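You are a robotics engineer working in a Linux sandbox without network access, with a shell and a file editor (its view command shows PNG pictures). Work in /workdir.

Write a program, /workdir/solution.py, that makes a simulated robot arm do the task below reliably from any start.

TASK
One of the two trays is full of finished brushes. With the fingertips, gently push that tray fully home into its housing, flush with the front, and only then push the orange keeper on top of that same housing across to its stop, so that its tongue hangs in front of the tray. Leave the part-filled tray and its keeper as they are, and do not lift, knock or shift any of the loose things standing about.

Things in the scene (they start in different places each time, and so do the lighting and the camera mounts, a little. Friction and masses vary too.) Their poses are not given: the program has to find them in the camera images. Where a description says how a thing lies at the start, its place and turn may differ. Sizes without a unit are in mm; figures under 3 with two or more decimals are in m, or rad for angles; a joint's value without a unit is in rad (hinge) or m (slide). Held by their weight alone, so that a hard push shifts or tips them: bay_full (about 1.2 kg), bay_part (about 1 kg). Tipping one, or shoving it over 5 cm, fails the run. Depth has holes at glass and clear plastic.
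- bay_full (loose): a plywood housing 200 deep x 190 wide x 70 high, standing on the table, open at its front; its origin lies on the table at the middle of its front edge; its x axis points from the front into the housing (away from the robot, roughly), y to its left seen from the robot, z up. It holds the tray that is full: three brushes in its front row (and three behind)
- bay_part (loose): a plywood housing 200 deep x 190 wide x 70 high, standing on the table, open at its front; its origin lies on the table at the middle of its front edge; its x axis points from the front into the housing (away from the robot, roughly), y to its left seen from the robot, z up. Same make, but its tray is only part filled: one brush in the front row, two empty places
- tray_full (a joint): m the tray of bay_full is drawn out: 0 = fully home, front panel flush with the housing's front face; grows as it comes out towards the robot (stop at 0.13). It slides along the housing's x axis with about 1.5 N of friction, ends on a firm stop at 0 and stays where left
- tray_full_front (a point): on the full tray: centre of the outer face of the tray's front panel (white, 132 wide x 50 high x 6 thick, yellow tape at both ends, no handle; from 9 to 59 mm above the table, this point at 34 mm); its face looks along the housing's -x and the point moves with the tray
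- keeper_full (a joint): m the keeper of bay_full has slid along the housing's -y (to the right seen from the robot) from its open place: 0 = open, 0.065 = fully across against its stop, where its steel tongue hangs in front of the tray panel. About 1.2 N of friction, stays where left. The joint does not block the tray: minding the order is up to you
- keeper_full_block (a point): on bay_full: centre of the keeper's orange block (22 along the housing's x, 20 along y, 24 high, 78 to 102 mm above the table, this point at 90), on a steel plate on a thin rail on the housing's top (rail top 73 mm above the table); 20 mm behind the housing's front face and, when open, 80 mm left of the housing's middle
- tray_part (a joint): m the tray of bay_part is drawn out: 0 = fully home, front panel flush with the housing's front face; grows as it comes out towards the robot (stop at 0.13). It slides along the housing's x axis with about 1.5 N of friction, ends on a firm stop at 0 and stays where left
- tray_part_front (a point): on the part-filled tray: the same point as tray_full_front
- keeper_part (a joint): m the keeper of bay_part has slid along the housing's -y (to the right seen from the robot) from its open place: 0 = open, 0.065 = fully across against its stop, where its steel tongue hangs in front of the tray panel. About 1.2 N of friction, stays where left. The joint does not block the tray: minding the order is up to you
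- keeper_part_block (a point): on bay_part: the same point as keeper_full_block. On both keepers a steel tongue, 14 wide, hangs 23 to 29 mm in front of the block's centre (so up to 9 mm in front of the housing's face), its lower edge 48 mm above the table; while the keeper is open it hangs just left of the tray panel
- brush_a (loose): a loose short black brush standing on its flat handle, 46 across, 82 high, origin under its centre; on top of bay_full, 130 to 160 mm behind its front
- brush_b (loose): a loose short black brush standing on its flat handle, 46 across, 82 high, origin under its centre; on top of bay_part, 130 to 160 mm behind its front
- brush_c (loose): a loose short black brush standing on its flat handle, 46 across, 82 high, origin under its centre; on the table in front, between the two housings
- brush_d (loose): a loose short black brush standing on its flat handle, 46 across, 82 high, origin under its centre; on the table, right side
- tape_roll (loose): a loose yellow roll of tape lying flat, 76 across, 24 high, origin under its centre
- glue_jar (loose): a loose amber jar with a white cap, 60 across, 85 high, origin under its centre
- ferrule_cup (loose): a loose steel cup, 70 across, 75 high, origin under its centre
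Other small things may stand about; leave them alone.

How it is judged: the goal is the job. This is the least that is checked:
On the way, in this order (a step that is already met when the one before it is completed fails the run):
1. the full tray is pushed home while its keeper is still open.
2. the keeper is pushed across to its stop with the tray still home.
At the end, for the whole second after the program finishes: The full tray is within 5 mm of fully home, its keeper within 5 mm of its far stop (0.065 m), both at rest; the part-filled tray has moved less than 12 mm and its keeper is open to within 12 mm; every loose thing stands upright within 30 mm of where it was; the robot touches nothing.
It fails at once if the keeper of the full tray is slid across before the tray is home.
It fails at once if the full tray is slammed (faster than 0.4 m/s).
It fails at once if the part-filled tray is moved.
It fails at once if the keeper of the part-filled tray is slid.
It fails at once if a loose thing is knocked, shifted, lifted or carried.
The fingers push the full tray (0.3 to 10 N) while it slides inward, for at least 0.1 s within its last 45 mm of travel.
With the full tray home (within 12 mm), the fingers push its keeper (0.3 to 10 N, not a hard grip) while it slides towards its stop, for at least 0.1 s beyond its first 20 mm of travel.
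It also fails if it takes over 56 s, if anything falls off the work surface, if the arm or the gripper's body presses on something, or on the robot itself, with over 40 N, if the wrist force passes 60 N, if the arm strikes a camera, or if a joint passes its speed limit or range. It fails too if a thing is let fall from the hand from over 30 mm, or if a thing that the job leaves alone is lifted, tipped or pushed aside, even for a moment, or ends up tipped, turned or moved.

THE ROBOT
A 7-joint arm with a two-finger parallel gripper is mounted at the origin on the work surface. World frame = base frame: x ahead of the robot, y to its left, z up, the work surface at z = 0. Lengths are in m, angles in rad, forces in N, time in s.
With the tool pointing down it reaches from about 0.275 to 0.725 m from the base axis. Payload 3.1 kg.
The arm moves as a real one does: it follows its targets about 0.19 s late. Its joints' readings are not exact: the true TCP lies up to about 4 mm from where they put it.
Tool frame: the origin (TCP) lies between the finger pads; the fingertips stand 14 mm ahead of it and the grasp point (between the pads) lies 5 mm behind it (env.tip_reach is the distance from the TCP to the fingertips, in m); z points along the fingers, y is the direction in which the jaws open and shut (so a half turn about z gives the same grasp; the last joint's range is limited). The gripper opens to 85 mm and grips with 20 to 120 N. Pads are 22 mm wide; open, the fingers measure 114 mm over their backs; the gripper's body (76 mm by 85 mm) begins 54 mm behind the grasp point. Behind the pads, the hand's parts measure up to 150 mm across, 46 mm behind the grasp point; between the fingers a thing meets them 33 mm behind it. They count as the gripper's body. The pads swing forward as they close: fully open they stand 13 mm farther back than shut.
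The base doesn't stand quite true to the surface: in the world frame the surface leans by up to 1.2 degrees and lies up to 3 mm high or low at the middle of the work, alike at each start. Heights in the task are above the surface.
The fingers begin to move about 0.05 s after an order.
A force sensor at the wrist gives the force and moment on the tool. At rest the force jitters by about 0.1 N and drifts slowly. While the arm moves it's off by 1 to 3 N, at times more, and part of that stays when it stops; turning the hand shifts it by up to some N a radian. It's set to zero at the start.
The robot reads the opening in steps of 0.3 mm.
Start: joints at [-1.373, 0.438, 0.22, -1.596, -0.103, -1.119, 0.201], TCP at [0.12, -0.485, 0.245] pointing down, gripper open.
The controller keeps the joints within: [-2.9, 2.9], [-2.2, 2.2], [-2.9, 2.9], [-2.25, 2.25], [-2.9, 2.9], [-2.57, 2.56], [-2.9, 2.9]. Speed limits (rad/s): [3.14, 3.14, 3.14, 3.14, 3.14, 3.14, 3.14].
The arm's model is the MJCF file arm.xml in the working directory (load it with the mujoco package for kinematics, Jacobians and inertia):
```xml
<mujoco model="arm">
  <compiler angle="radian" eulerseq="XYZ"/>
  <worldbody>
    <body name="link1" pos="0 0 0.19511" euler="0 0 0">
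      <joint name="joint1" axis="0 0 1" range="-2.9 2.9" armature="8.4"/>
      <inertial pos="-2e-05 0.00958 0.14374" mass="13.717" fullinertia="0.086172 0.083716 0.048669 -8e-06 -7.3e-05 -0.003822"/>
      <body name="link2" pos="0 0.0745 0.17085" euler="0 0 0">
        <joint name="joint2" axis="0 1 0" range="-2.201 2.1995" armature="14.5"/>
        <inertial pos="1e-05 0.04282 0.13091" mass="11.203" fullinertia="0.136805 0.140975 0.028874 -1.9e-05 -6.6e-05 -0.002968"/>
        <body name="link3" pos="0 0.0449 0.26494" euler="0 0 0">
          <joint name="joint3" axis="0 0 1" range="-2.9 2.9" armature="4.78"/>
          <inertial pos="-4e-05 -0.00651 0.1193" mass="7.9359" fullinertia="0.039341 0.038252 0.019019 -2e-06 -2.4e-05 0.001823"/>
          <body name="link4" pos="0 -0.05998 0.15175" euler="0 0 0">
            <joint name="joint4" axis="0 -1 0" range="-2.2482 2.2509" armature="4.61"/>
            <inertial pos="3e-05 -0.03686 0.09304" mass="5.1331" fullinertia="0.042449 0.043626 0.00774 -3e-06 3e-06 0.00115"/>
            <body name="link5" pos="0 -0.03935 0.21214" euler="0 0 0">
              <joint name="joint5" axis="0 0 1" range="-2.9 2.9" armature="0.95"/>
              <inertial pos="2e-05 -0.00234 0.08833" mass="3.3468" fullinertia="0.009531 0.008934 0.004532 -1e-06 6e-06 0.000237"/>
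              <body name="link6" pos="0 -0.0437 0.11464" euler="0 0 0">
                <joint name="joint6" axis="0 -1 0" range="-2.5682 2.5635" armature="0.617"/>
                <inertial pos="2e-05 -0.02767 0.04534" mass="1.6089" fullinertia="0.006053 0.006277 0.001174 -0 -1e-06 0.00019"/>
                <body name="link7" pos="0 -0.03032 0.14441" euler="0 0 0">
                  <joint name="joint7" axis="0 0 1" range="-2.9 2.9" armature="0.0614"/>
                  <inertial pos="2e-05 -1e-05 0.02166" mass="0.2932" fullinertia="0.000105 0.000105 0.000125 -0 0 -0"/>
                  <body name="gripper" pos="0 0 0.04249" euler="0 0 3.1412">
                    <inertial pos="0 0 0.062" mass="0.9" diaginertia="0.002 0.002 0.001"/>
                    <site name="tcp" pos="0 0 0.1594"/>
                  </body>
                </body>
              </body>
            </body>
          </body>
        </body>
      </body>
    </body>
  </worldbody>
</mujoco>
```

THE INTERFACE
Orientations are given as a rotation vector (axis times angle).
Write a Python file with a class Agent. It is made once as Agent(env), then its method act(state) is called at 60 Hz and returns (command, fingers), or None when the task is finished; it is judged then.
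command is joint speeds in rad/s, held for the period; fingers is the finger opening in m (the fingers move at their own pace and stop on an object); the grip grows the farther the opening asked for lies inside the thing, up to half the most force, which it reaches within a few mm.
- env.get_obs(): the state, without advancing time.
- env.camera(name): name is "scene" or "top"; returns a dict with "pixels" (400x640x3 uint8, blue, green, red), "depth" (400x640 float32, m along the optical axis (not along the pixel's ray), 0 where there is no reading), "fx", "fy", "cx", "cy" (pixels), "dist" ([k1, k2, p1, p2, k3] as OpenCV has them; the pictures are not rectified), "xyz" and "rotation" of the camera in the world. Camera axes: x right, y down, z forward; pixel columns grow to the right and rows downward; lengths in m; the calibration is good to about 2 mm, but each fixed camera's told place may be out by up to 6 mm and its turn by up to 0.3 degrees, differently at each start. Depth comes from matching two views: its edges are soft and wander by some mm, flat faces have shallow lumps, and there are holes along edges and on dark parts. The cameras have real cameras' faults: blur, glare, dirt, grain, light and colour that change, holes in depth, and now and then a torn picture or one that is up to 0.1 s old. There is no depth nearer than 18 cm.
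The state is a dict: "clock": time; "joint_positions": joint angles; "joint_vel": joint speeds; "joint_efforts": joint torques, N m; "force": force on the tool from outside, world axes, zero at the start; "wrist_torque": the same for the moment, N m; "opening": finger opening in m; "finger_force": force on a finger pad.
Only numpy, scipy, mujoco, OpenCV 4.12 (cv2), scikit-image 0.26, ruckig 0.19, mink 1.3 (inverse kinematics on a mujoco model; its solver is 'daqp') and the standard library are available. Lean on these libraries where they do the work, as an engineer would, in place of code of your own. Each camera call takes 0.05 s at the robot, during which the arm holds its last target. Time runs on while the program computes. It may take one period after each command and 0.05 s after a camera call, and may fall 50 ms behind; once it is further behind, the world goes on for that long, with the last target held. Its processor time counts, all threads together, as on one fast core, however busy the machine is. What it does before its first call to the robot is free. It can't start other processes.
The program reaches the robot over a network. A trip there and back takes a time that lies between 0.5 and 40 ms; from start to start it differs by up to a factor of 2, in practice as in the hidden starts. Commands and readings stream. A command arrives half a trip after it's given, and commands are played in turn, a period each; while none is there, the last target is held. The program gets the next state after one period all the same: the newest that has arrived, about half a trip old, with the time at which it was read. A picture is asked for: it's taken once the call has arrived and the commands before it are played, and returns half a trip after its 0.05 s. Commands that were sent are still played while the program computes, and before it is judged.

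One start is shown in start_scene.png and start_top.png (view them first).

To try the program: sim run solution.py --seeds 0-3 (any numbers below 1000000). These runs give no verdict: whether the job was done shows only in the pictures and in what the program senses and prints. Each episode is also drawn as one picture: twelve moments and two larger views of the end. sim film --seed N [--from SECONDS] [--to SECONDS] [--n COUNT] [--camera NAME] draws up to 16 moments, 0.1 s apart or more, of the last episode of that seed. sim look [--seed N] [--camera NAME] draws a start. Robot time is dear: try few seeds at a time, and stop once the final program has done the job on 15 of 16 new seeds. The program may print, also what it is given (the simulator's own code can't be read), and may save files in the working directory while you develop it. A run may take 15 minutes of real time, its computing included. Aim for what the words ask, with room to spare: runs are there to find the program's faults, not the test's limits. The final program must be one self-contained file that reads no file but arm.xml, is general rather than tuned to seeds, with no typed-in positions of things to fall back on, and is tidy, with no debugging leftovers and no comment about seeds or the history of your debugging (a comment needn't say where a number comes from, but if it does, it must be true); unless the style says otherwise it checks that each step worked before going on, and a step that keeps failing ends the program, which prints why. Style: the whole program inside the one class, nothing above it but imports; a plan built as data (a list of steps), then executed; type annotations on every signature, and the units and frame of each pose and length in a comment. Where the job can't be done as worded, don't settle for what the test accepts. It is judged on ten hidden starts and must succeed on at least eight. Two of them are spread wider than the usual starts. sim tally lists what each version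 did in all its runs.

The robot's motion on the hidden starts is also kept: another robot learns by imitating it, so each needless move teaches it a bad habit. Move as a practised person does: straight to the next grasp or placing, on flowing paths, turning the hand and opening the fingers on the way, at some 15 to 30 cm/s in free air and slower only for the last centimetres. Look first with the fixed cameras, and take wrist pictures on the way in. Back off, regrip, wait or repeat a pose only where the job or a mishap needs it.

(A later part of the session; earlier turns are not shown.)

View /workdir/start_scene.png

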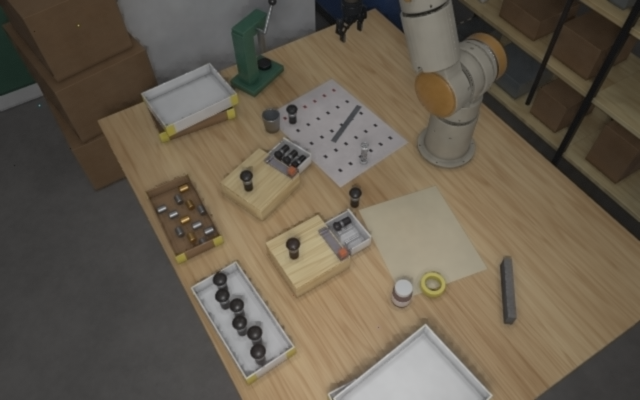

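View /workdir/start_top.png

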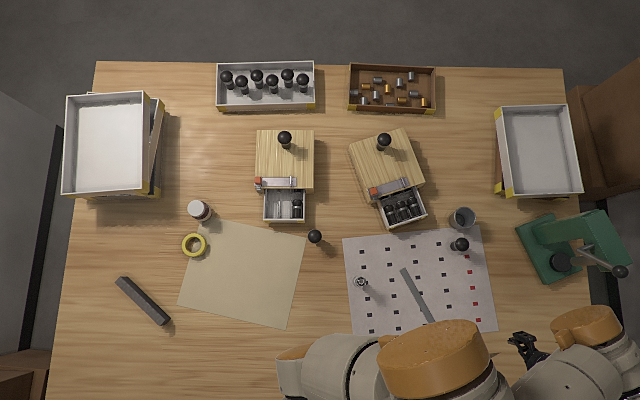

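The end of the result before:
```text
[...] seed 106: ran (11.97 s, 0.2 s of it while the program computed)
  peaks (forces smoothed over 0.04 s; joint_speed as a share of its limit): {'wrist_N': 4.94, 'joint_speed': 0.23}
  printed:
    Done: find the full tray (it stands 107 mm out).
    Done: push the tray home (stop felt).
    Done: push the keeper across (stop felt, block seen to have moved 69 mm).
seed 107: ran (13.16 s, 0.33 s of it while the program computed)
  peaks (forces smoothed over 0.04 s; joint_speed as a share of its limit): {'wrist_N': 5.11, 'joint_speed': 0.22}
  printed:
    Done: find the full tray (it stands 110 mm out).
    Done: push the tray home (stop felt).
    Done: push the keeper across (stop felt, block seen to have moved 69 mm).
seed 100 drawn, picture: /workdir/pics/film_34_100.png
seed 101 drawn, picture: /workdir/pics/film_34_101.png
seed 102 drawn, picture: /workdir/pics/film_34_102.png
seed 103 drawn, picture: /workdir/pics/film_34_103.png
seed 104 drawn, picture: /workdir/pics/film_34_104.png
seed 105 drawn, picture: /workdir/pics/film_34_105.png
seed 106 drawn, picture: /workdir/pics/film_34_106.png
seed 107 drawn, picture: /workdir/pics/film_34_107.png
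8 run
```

```bash
cd /workdir; sim run solution.py --seeds 108-115 | tee dev/f2.txt | grep -v drawn; cat > dev/sheet.py <<'E'
import cv2,numpy as np,re
for n in(1,2):
    T=[]
    for f in re.findall(r'/workdir/pics/\S+png',open(f'dev/f{n}.txt').read()):
        im=cv2.imread(f);a=cv2.resize(im[40:190,60:270],(525,375),interpolation=cv2.INTER_CUBIC);b=cv2.resize(im[675+80:675+380,600+120:600+540],(525,375),interpolation=cv2.INTER_CUBIC)
        t=np.hstack([a,b]);t=np.clip(t*150./np.percentile(t,70),0,255).astype('u1');cv2.putText(t,f[-7:-4],(5,20),0,.7,(255,0,0),2);T.append(t)
    cv2.imwrite(f'dev/sheet{n}.png',np.vstack([np.hstack(T[i:i+2]) for i in range(0,8,2)]))
E
python dev/sheet.py
```

View /workdir/dev/sheet1.png

View /workdir/dev/sheet2.png

```text
seed 108: ran (12.77 s, 0.12 s of it while the program computed)
  peaks (forces smoothed over 0.04 s; joint_speed as a share of its limit): {'wrist_N': 5.24, 'joint_speed': 0.19}
  printed:
    Done: find the full tray (it stands 108 mm out).
    Done: push the tray home (stop felt).
    Done: push the keeper across (stop felt, block seen to have moved 68 mm).
seed 109: ran (11.78 s, 0.1 s of it while the program computed)
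  peaks (forces smoothed over 0.04 s; joint_speed as a share of its limit): {'wrist_N': 5.42, 'joint_speed': 0.21}
  printed:
    Done: find the full tray (it stands 73 mm out).
    Done: push the tray home (stop felt).
    Done: push the keeper across (stop felt, block seen to have moved 70 mm).
seed 110: ran (11.62 s, 0.11 s of it while the program computed)
  peaks (forces smoothed over 0.04 s; joint_speed as a share of its limit): {'wrist_N': 6.34, 'joint_speed': 0.23}
  printed:
    Done: find the full tray (it stands 84 mm out).
    Done: push the tray home (stop felt).
    Done: push the keeper across (stop felt, block seen to have moved 67 mm).
seed 111: ran (12.1 s, 0.09 s of it while the program computed)
  peaks (forces smoothed over 0.04 s; joint_speed as a share of its limit): {'wrist_N': 6.35, 'joint_speed': 0.24}
  printed:
    Done: find the full tray (it stands 75 mm out).
    Done: push the tray home (stop felt).
    Done: push the keeper across (stop felt, block seen to have moved 68 mm).
seed 112: ran (12.57 s, 0.12 s of it while the program computed)
  peaks (forces smoothed over 0.04 s; joint_speed as a share of its limit): {'wrist_N': 4.38, 'joint_speed': 0.22}
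  printed:
    Done: find the full tray (it stands 74 mm out).
    Done: push the tray home (stop felt).
    Done: push the keeper across (stop felt, block seen to have moved 70 mm).
seed 113: ran (12.77 s, 0.08 s of it while the program computed)
  peaks (forces smoothed over 0.04 s; joint_speed as a share of its limit): {'wrist_N': 6.06, 'joint_speed': 0.21}
  printed:
    Done: find the full tray (it stands 103 mm out).
    Done: push the tray home (stop felt).
    Done: push the keeper across (stop felt, block seen to have moved 69 mm).
seed 114: ran (11.43 s)
  peaks (forces smoothed over 0.04 s; joint_speed as a share of its limit): {'wrist_N': 4.67, 'joint_speed': 0.2}
  printed:
    Done: find the full tray (it stands 71 mm out).
    Done: push the tray home (stop felt).
    Done: push the keeper across (stop felt, block seen to have moved 67 mm).
seed 115: ran (11.15 s, 0.07 s of it while the program computed)
  peaks (forces smoothed over 0.04 s; joint_speed as a share of its limit): {'wrist_N': 7.14, 'joint_speed': 0.29}
  printed:
    Done: find the full tray (it stands 83 mm out).
    Done: push the tray home (stop felt).
    Done: push the keeper across (stop felt, block seen to have moved 69 mm).
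8 run
```

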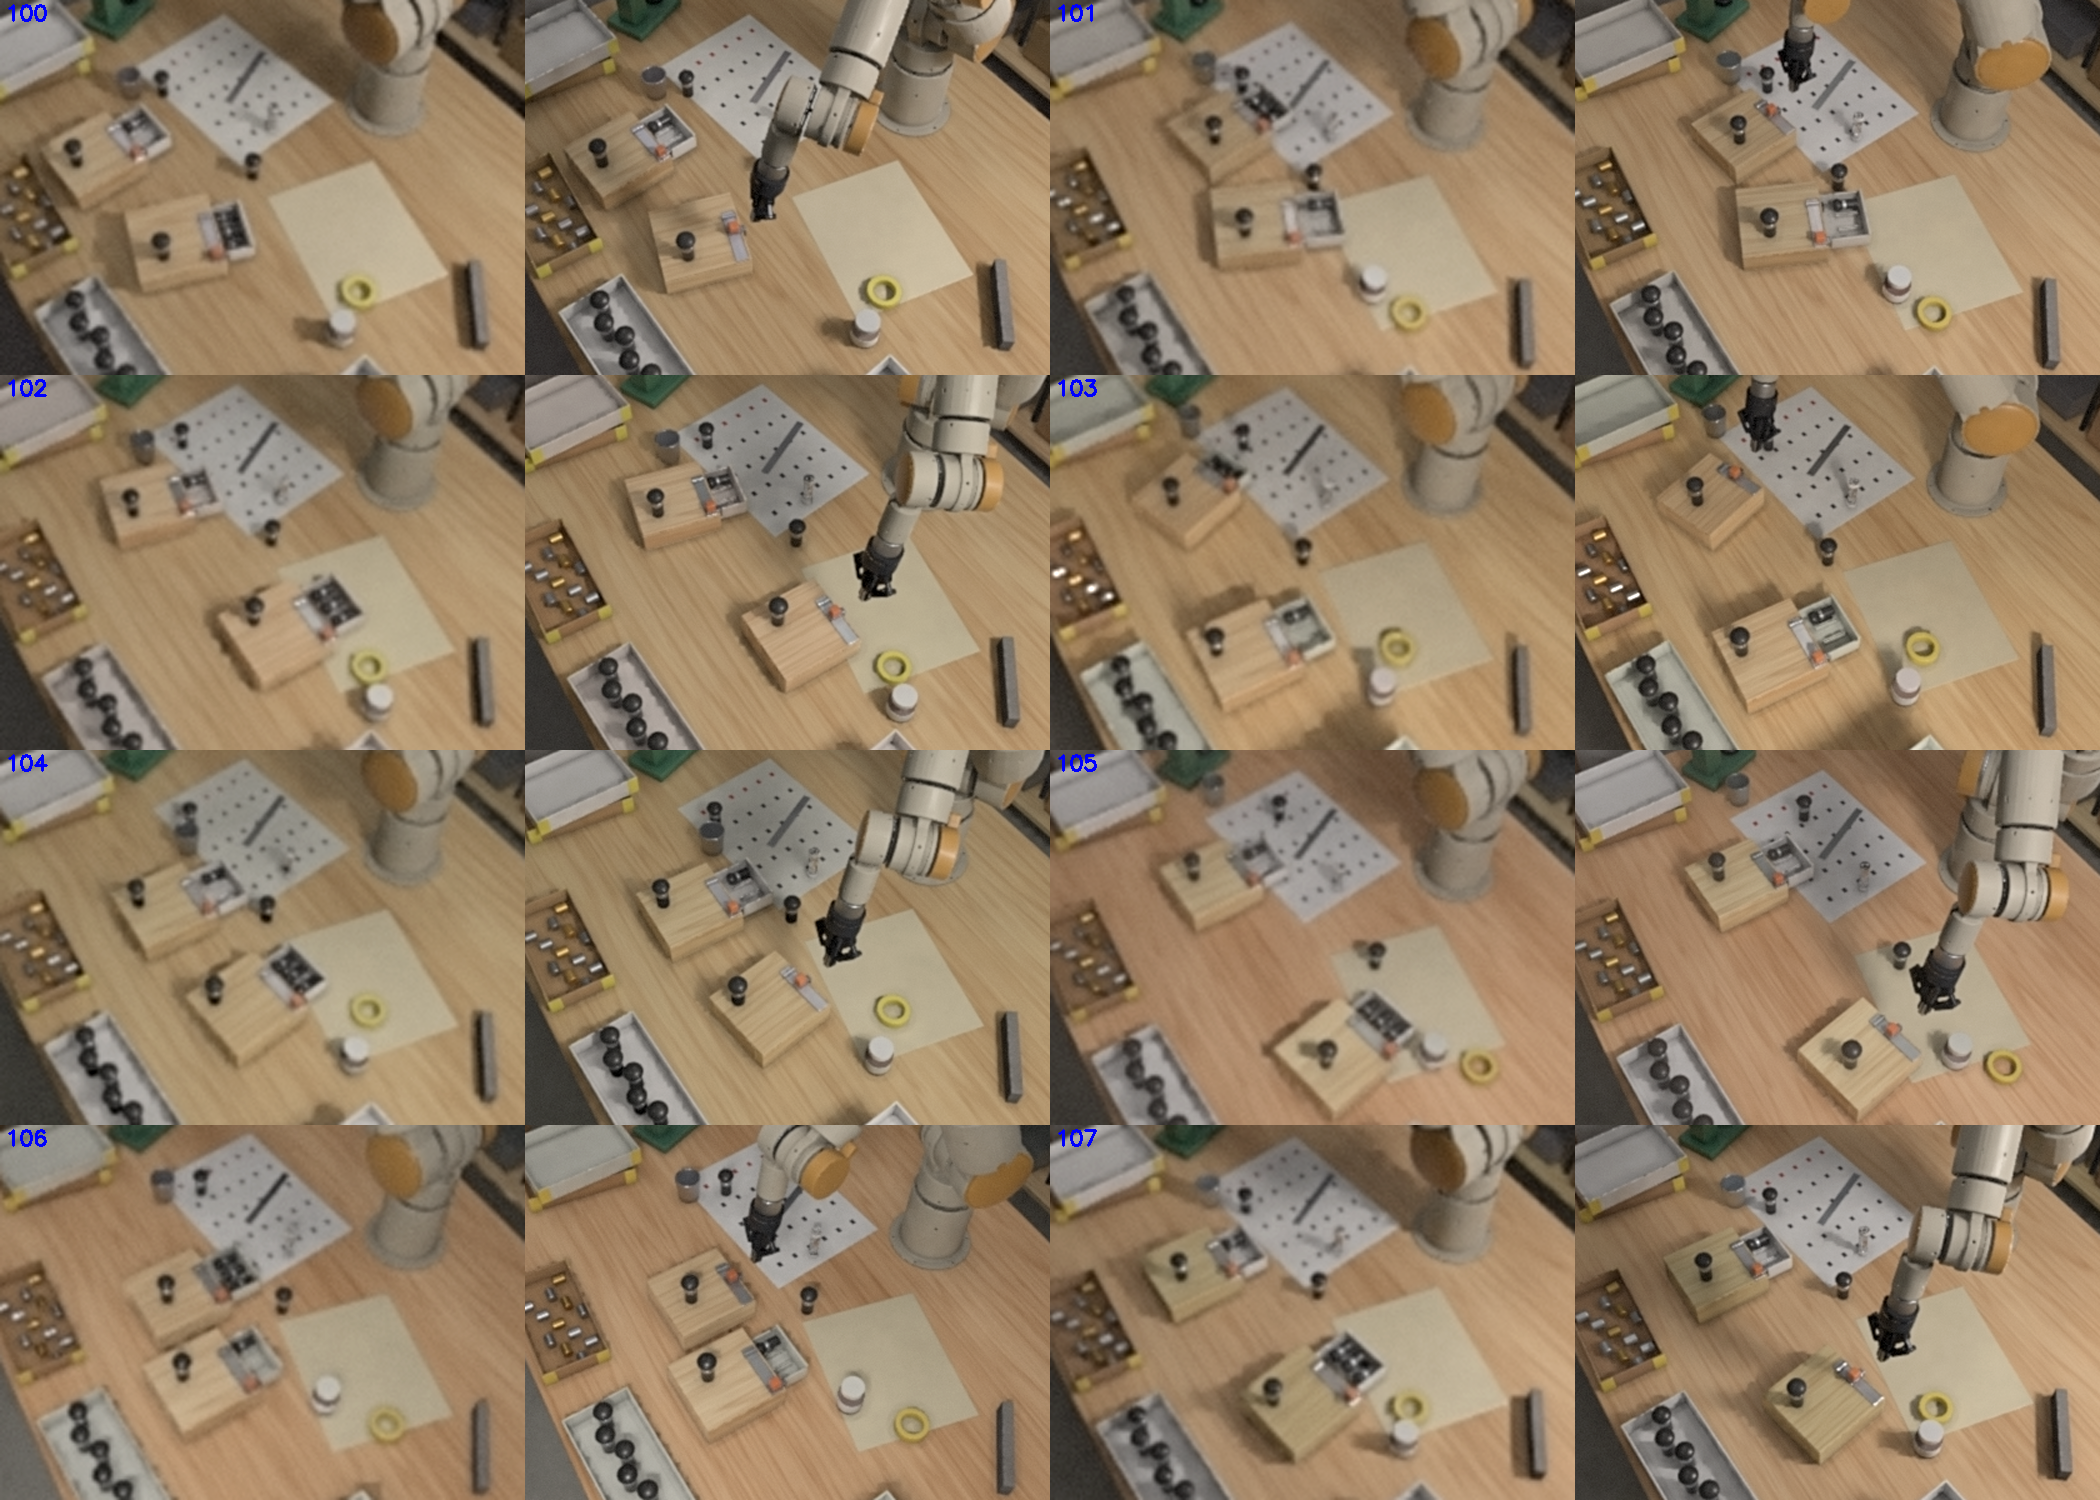

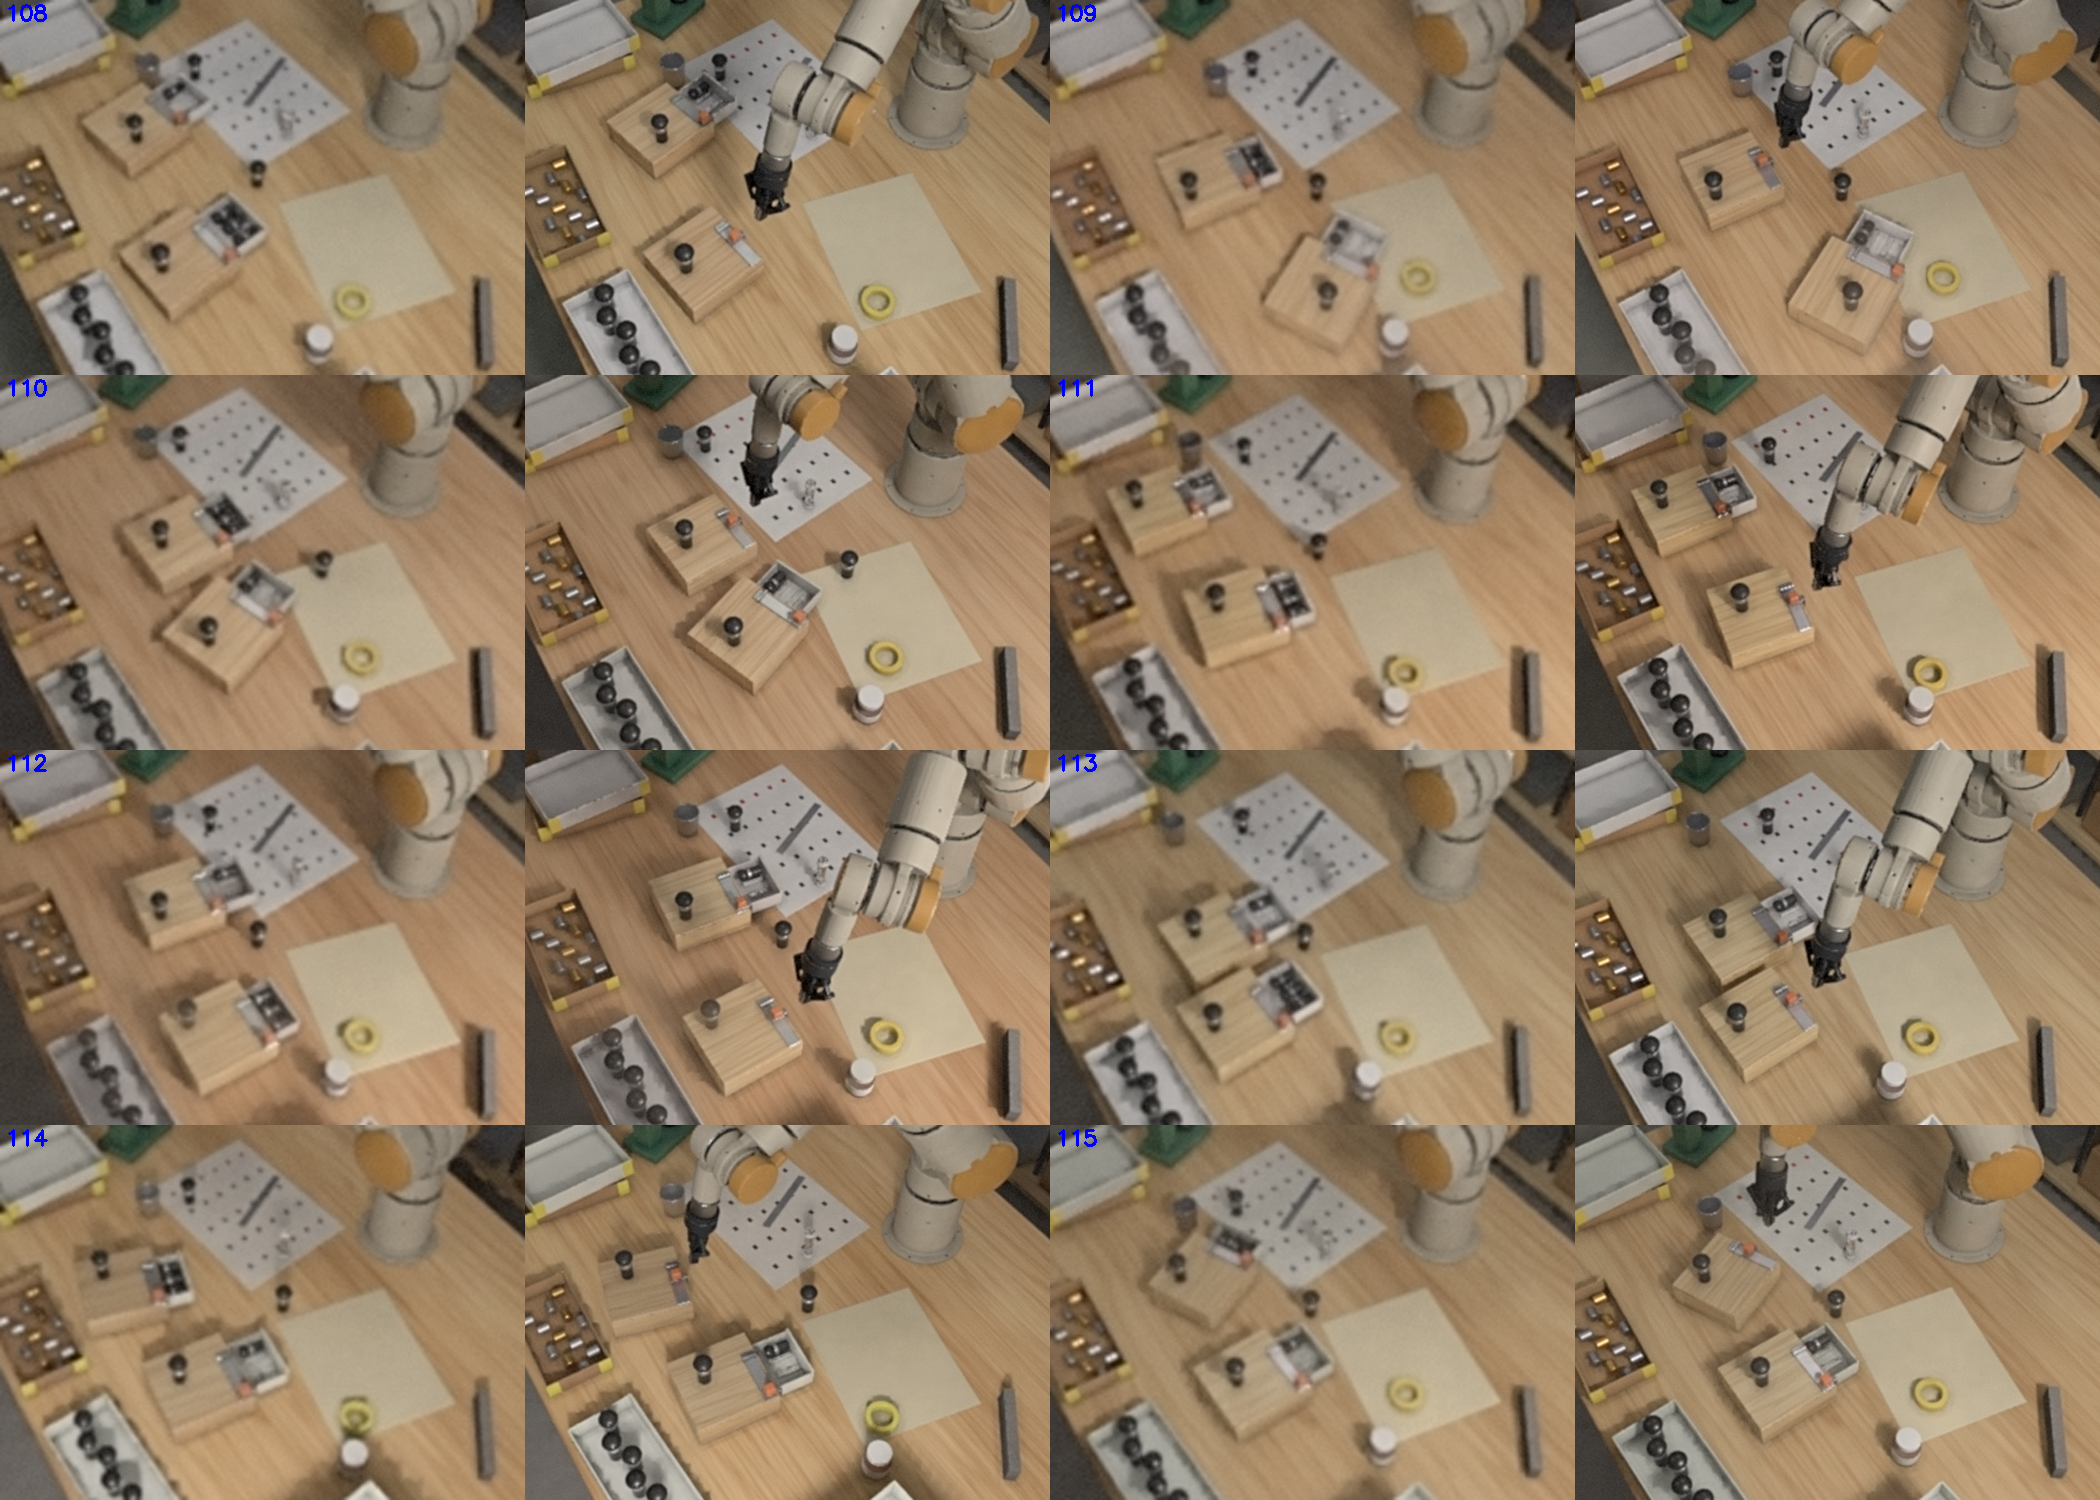

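```bash
cd /workdir; python - <<'E'
import cv2,numpy as np,glob,subprocess,re
rows=[]
for s in(100,103,108,111,113,115):
    im=cv2.imread(glob.glob(f'pics/film_*_{s}.png')[0]);r=[]
    for k in(0,7,8,9):
        y,x=225*(k//4),300*(k%4);t=cv2.resize(im[y+40:y+150,x+90:x+220],None,fx=3,fy=3,interpolation=cv2.INTER_CUBIC)
        r.append(np.clip(t*150./np.percentile(t,70),0,255).astype('u1'))
    cv2.putText(r[0],str(s),(5,20),0,.7,(255,0,0),2);rows.append(np.hstack(r))
cv2.imwrite('dev/hid.png',np.vstack(rows))
E
sim tally; grep -n -i "seed\|debug\|probe" solution.py
```

View /workdir/dev/hid.png

```text
version 1, dev/grab.py: 8 runs, on seeds 0-7; peak wrist force 0 N, highest fall 0 mm, largest shift of a thing to be left alone 0 mm
version 2, dev/logged.py: 3 runs, on seeds 0-2; peak wrist force 7 N, highest fall 0 mm, largest shift of a thing to be left alone 22 mm
version 3, dev/logged.py: 6 runs, on seeds 1-6; peak wrist force 7 N, highest fall 0 mm, largest shift of a thing to be left alone 3 mm
version 4, dev/logged.py: 6 runs, on seeds 7-12; peak wrist force 6 N, highest fall 0 mm, largest shift of a thing to be left alone 5 mm
version 5, dev/tight.py: 2 runs, on seeds 13-14; peak wrist force 8 N, highest fall 0 mm, largest shift of a thing to be left alone 2 mm
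version 6, dev/retry.py: 1 runs, on seeds 15; peak wrist force 6 N, highest fall 0 mm, largest shift of a thing to be left alone 5 mm
version 7, solution.py as it stands: 16 runs, on seeds 100-115; peak wrist force 7 N, highest fall 0 mm, largest shift of a thing to be left alone 4 mm
```

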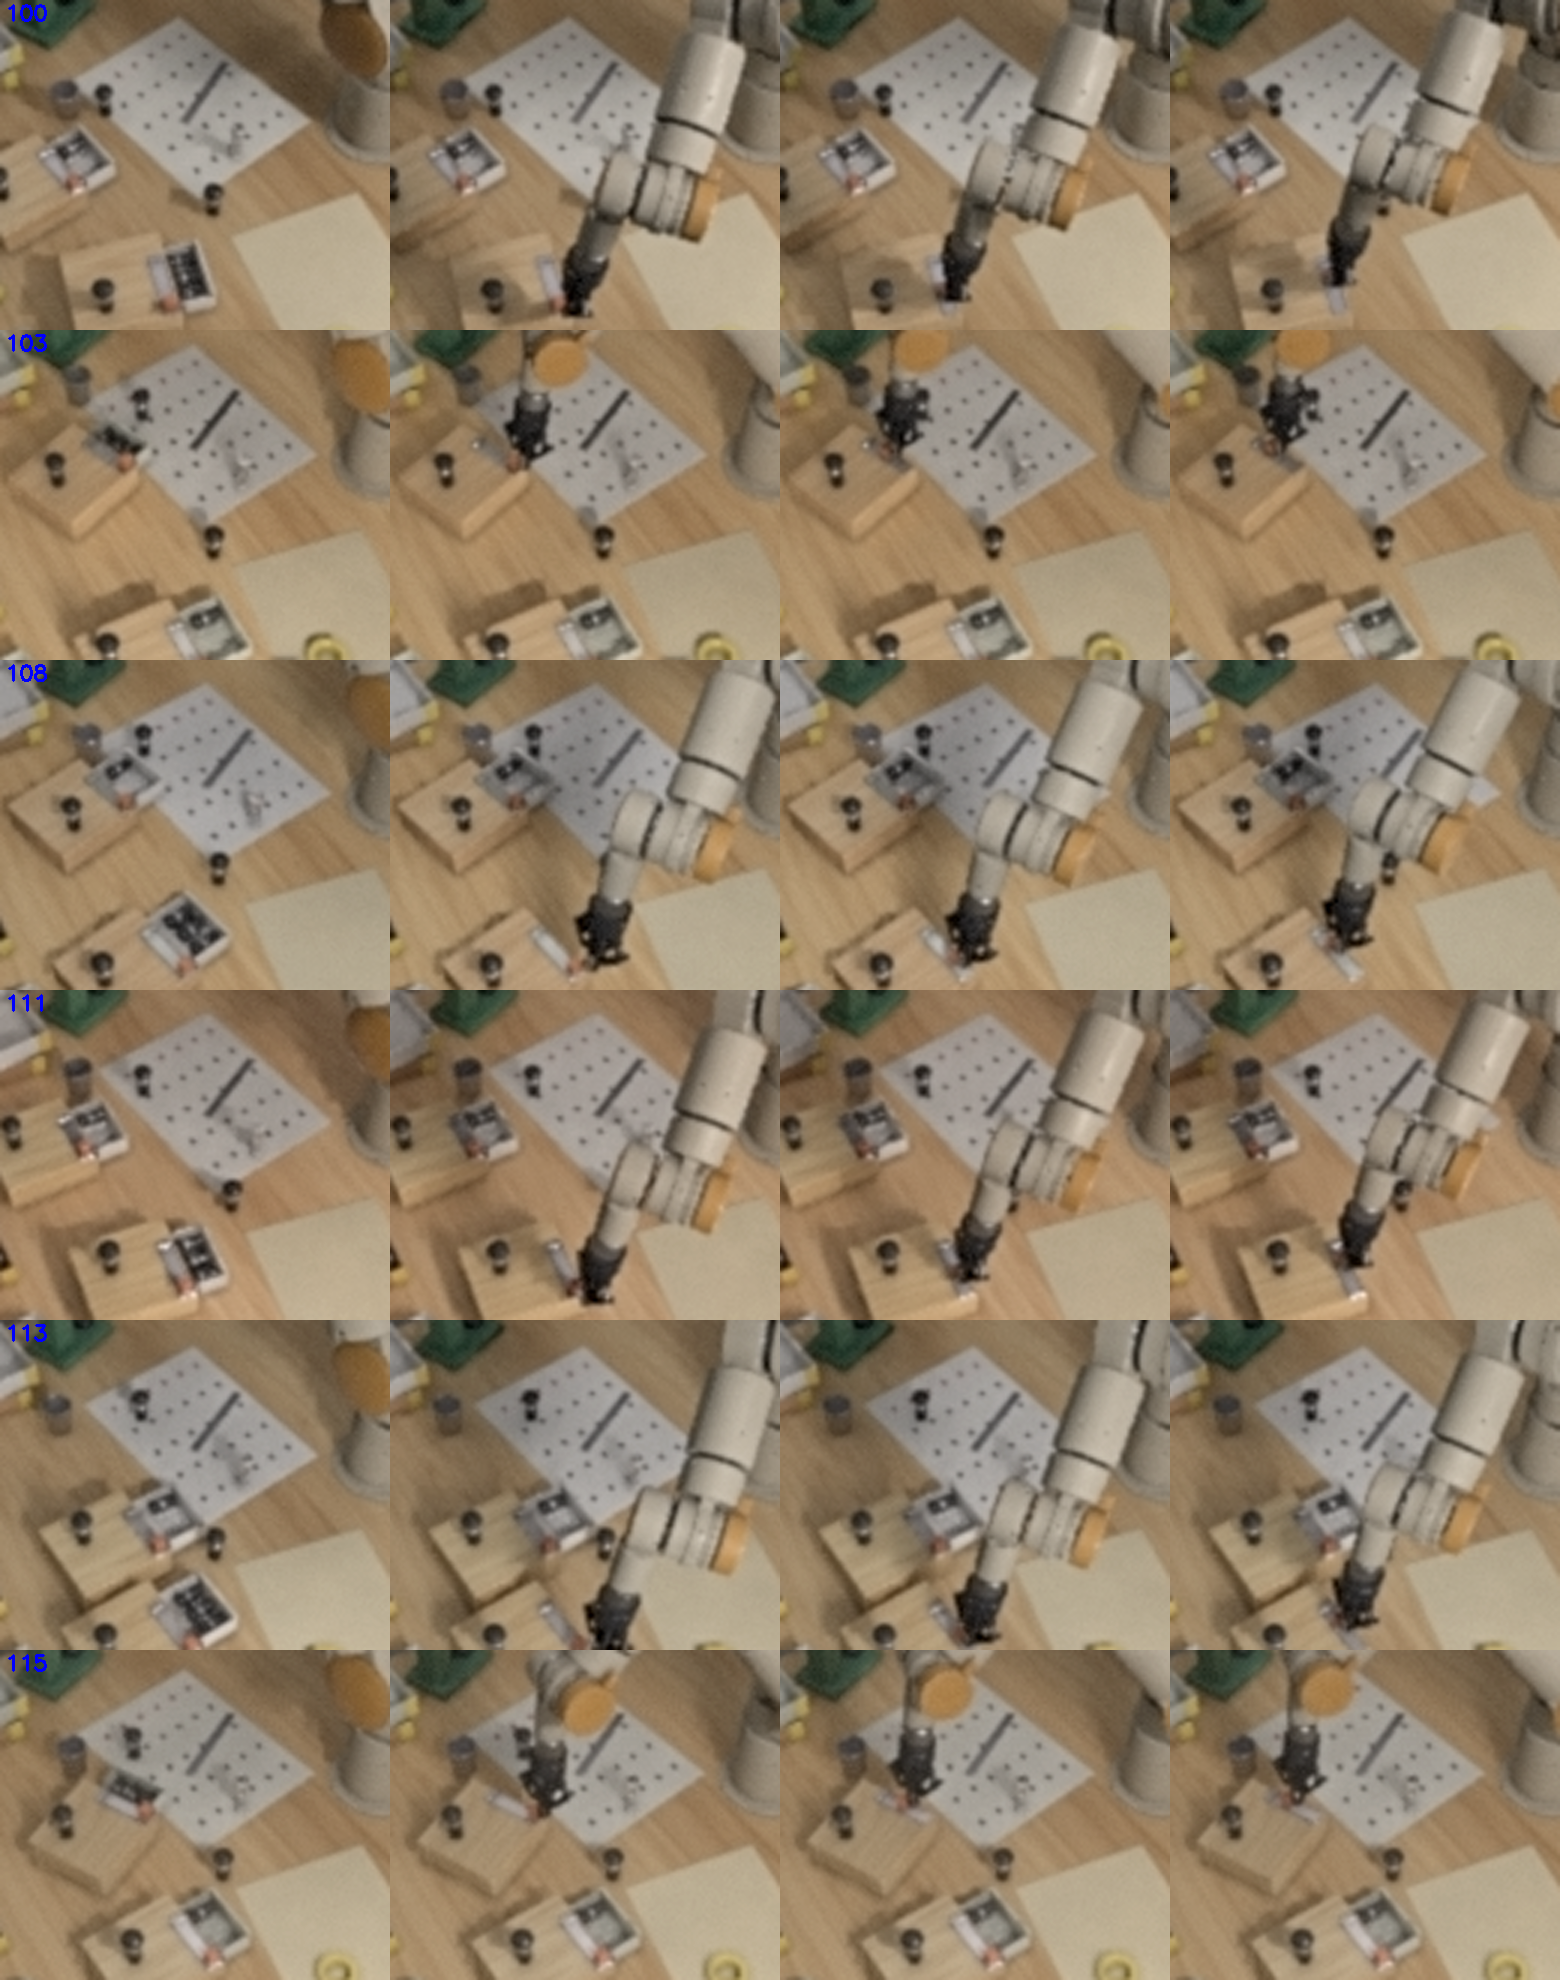

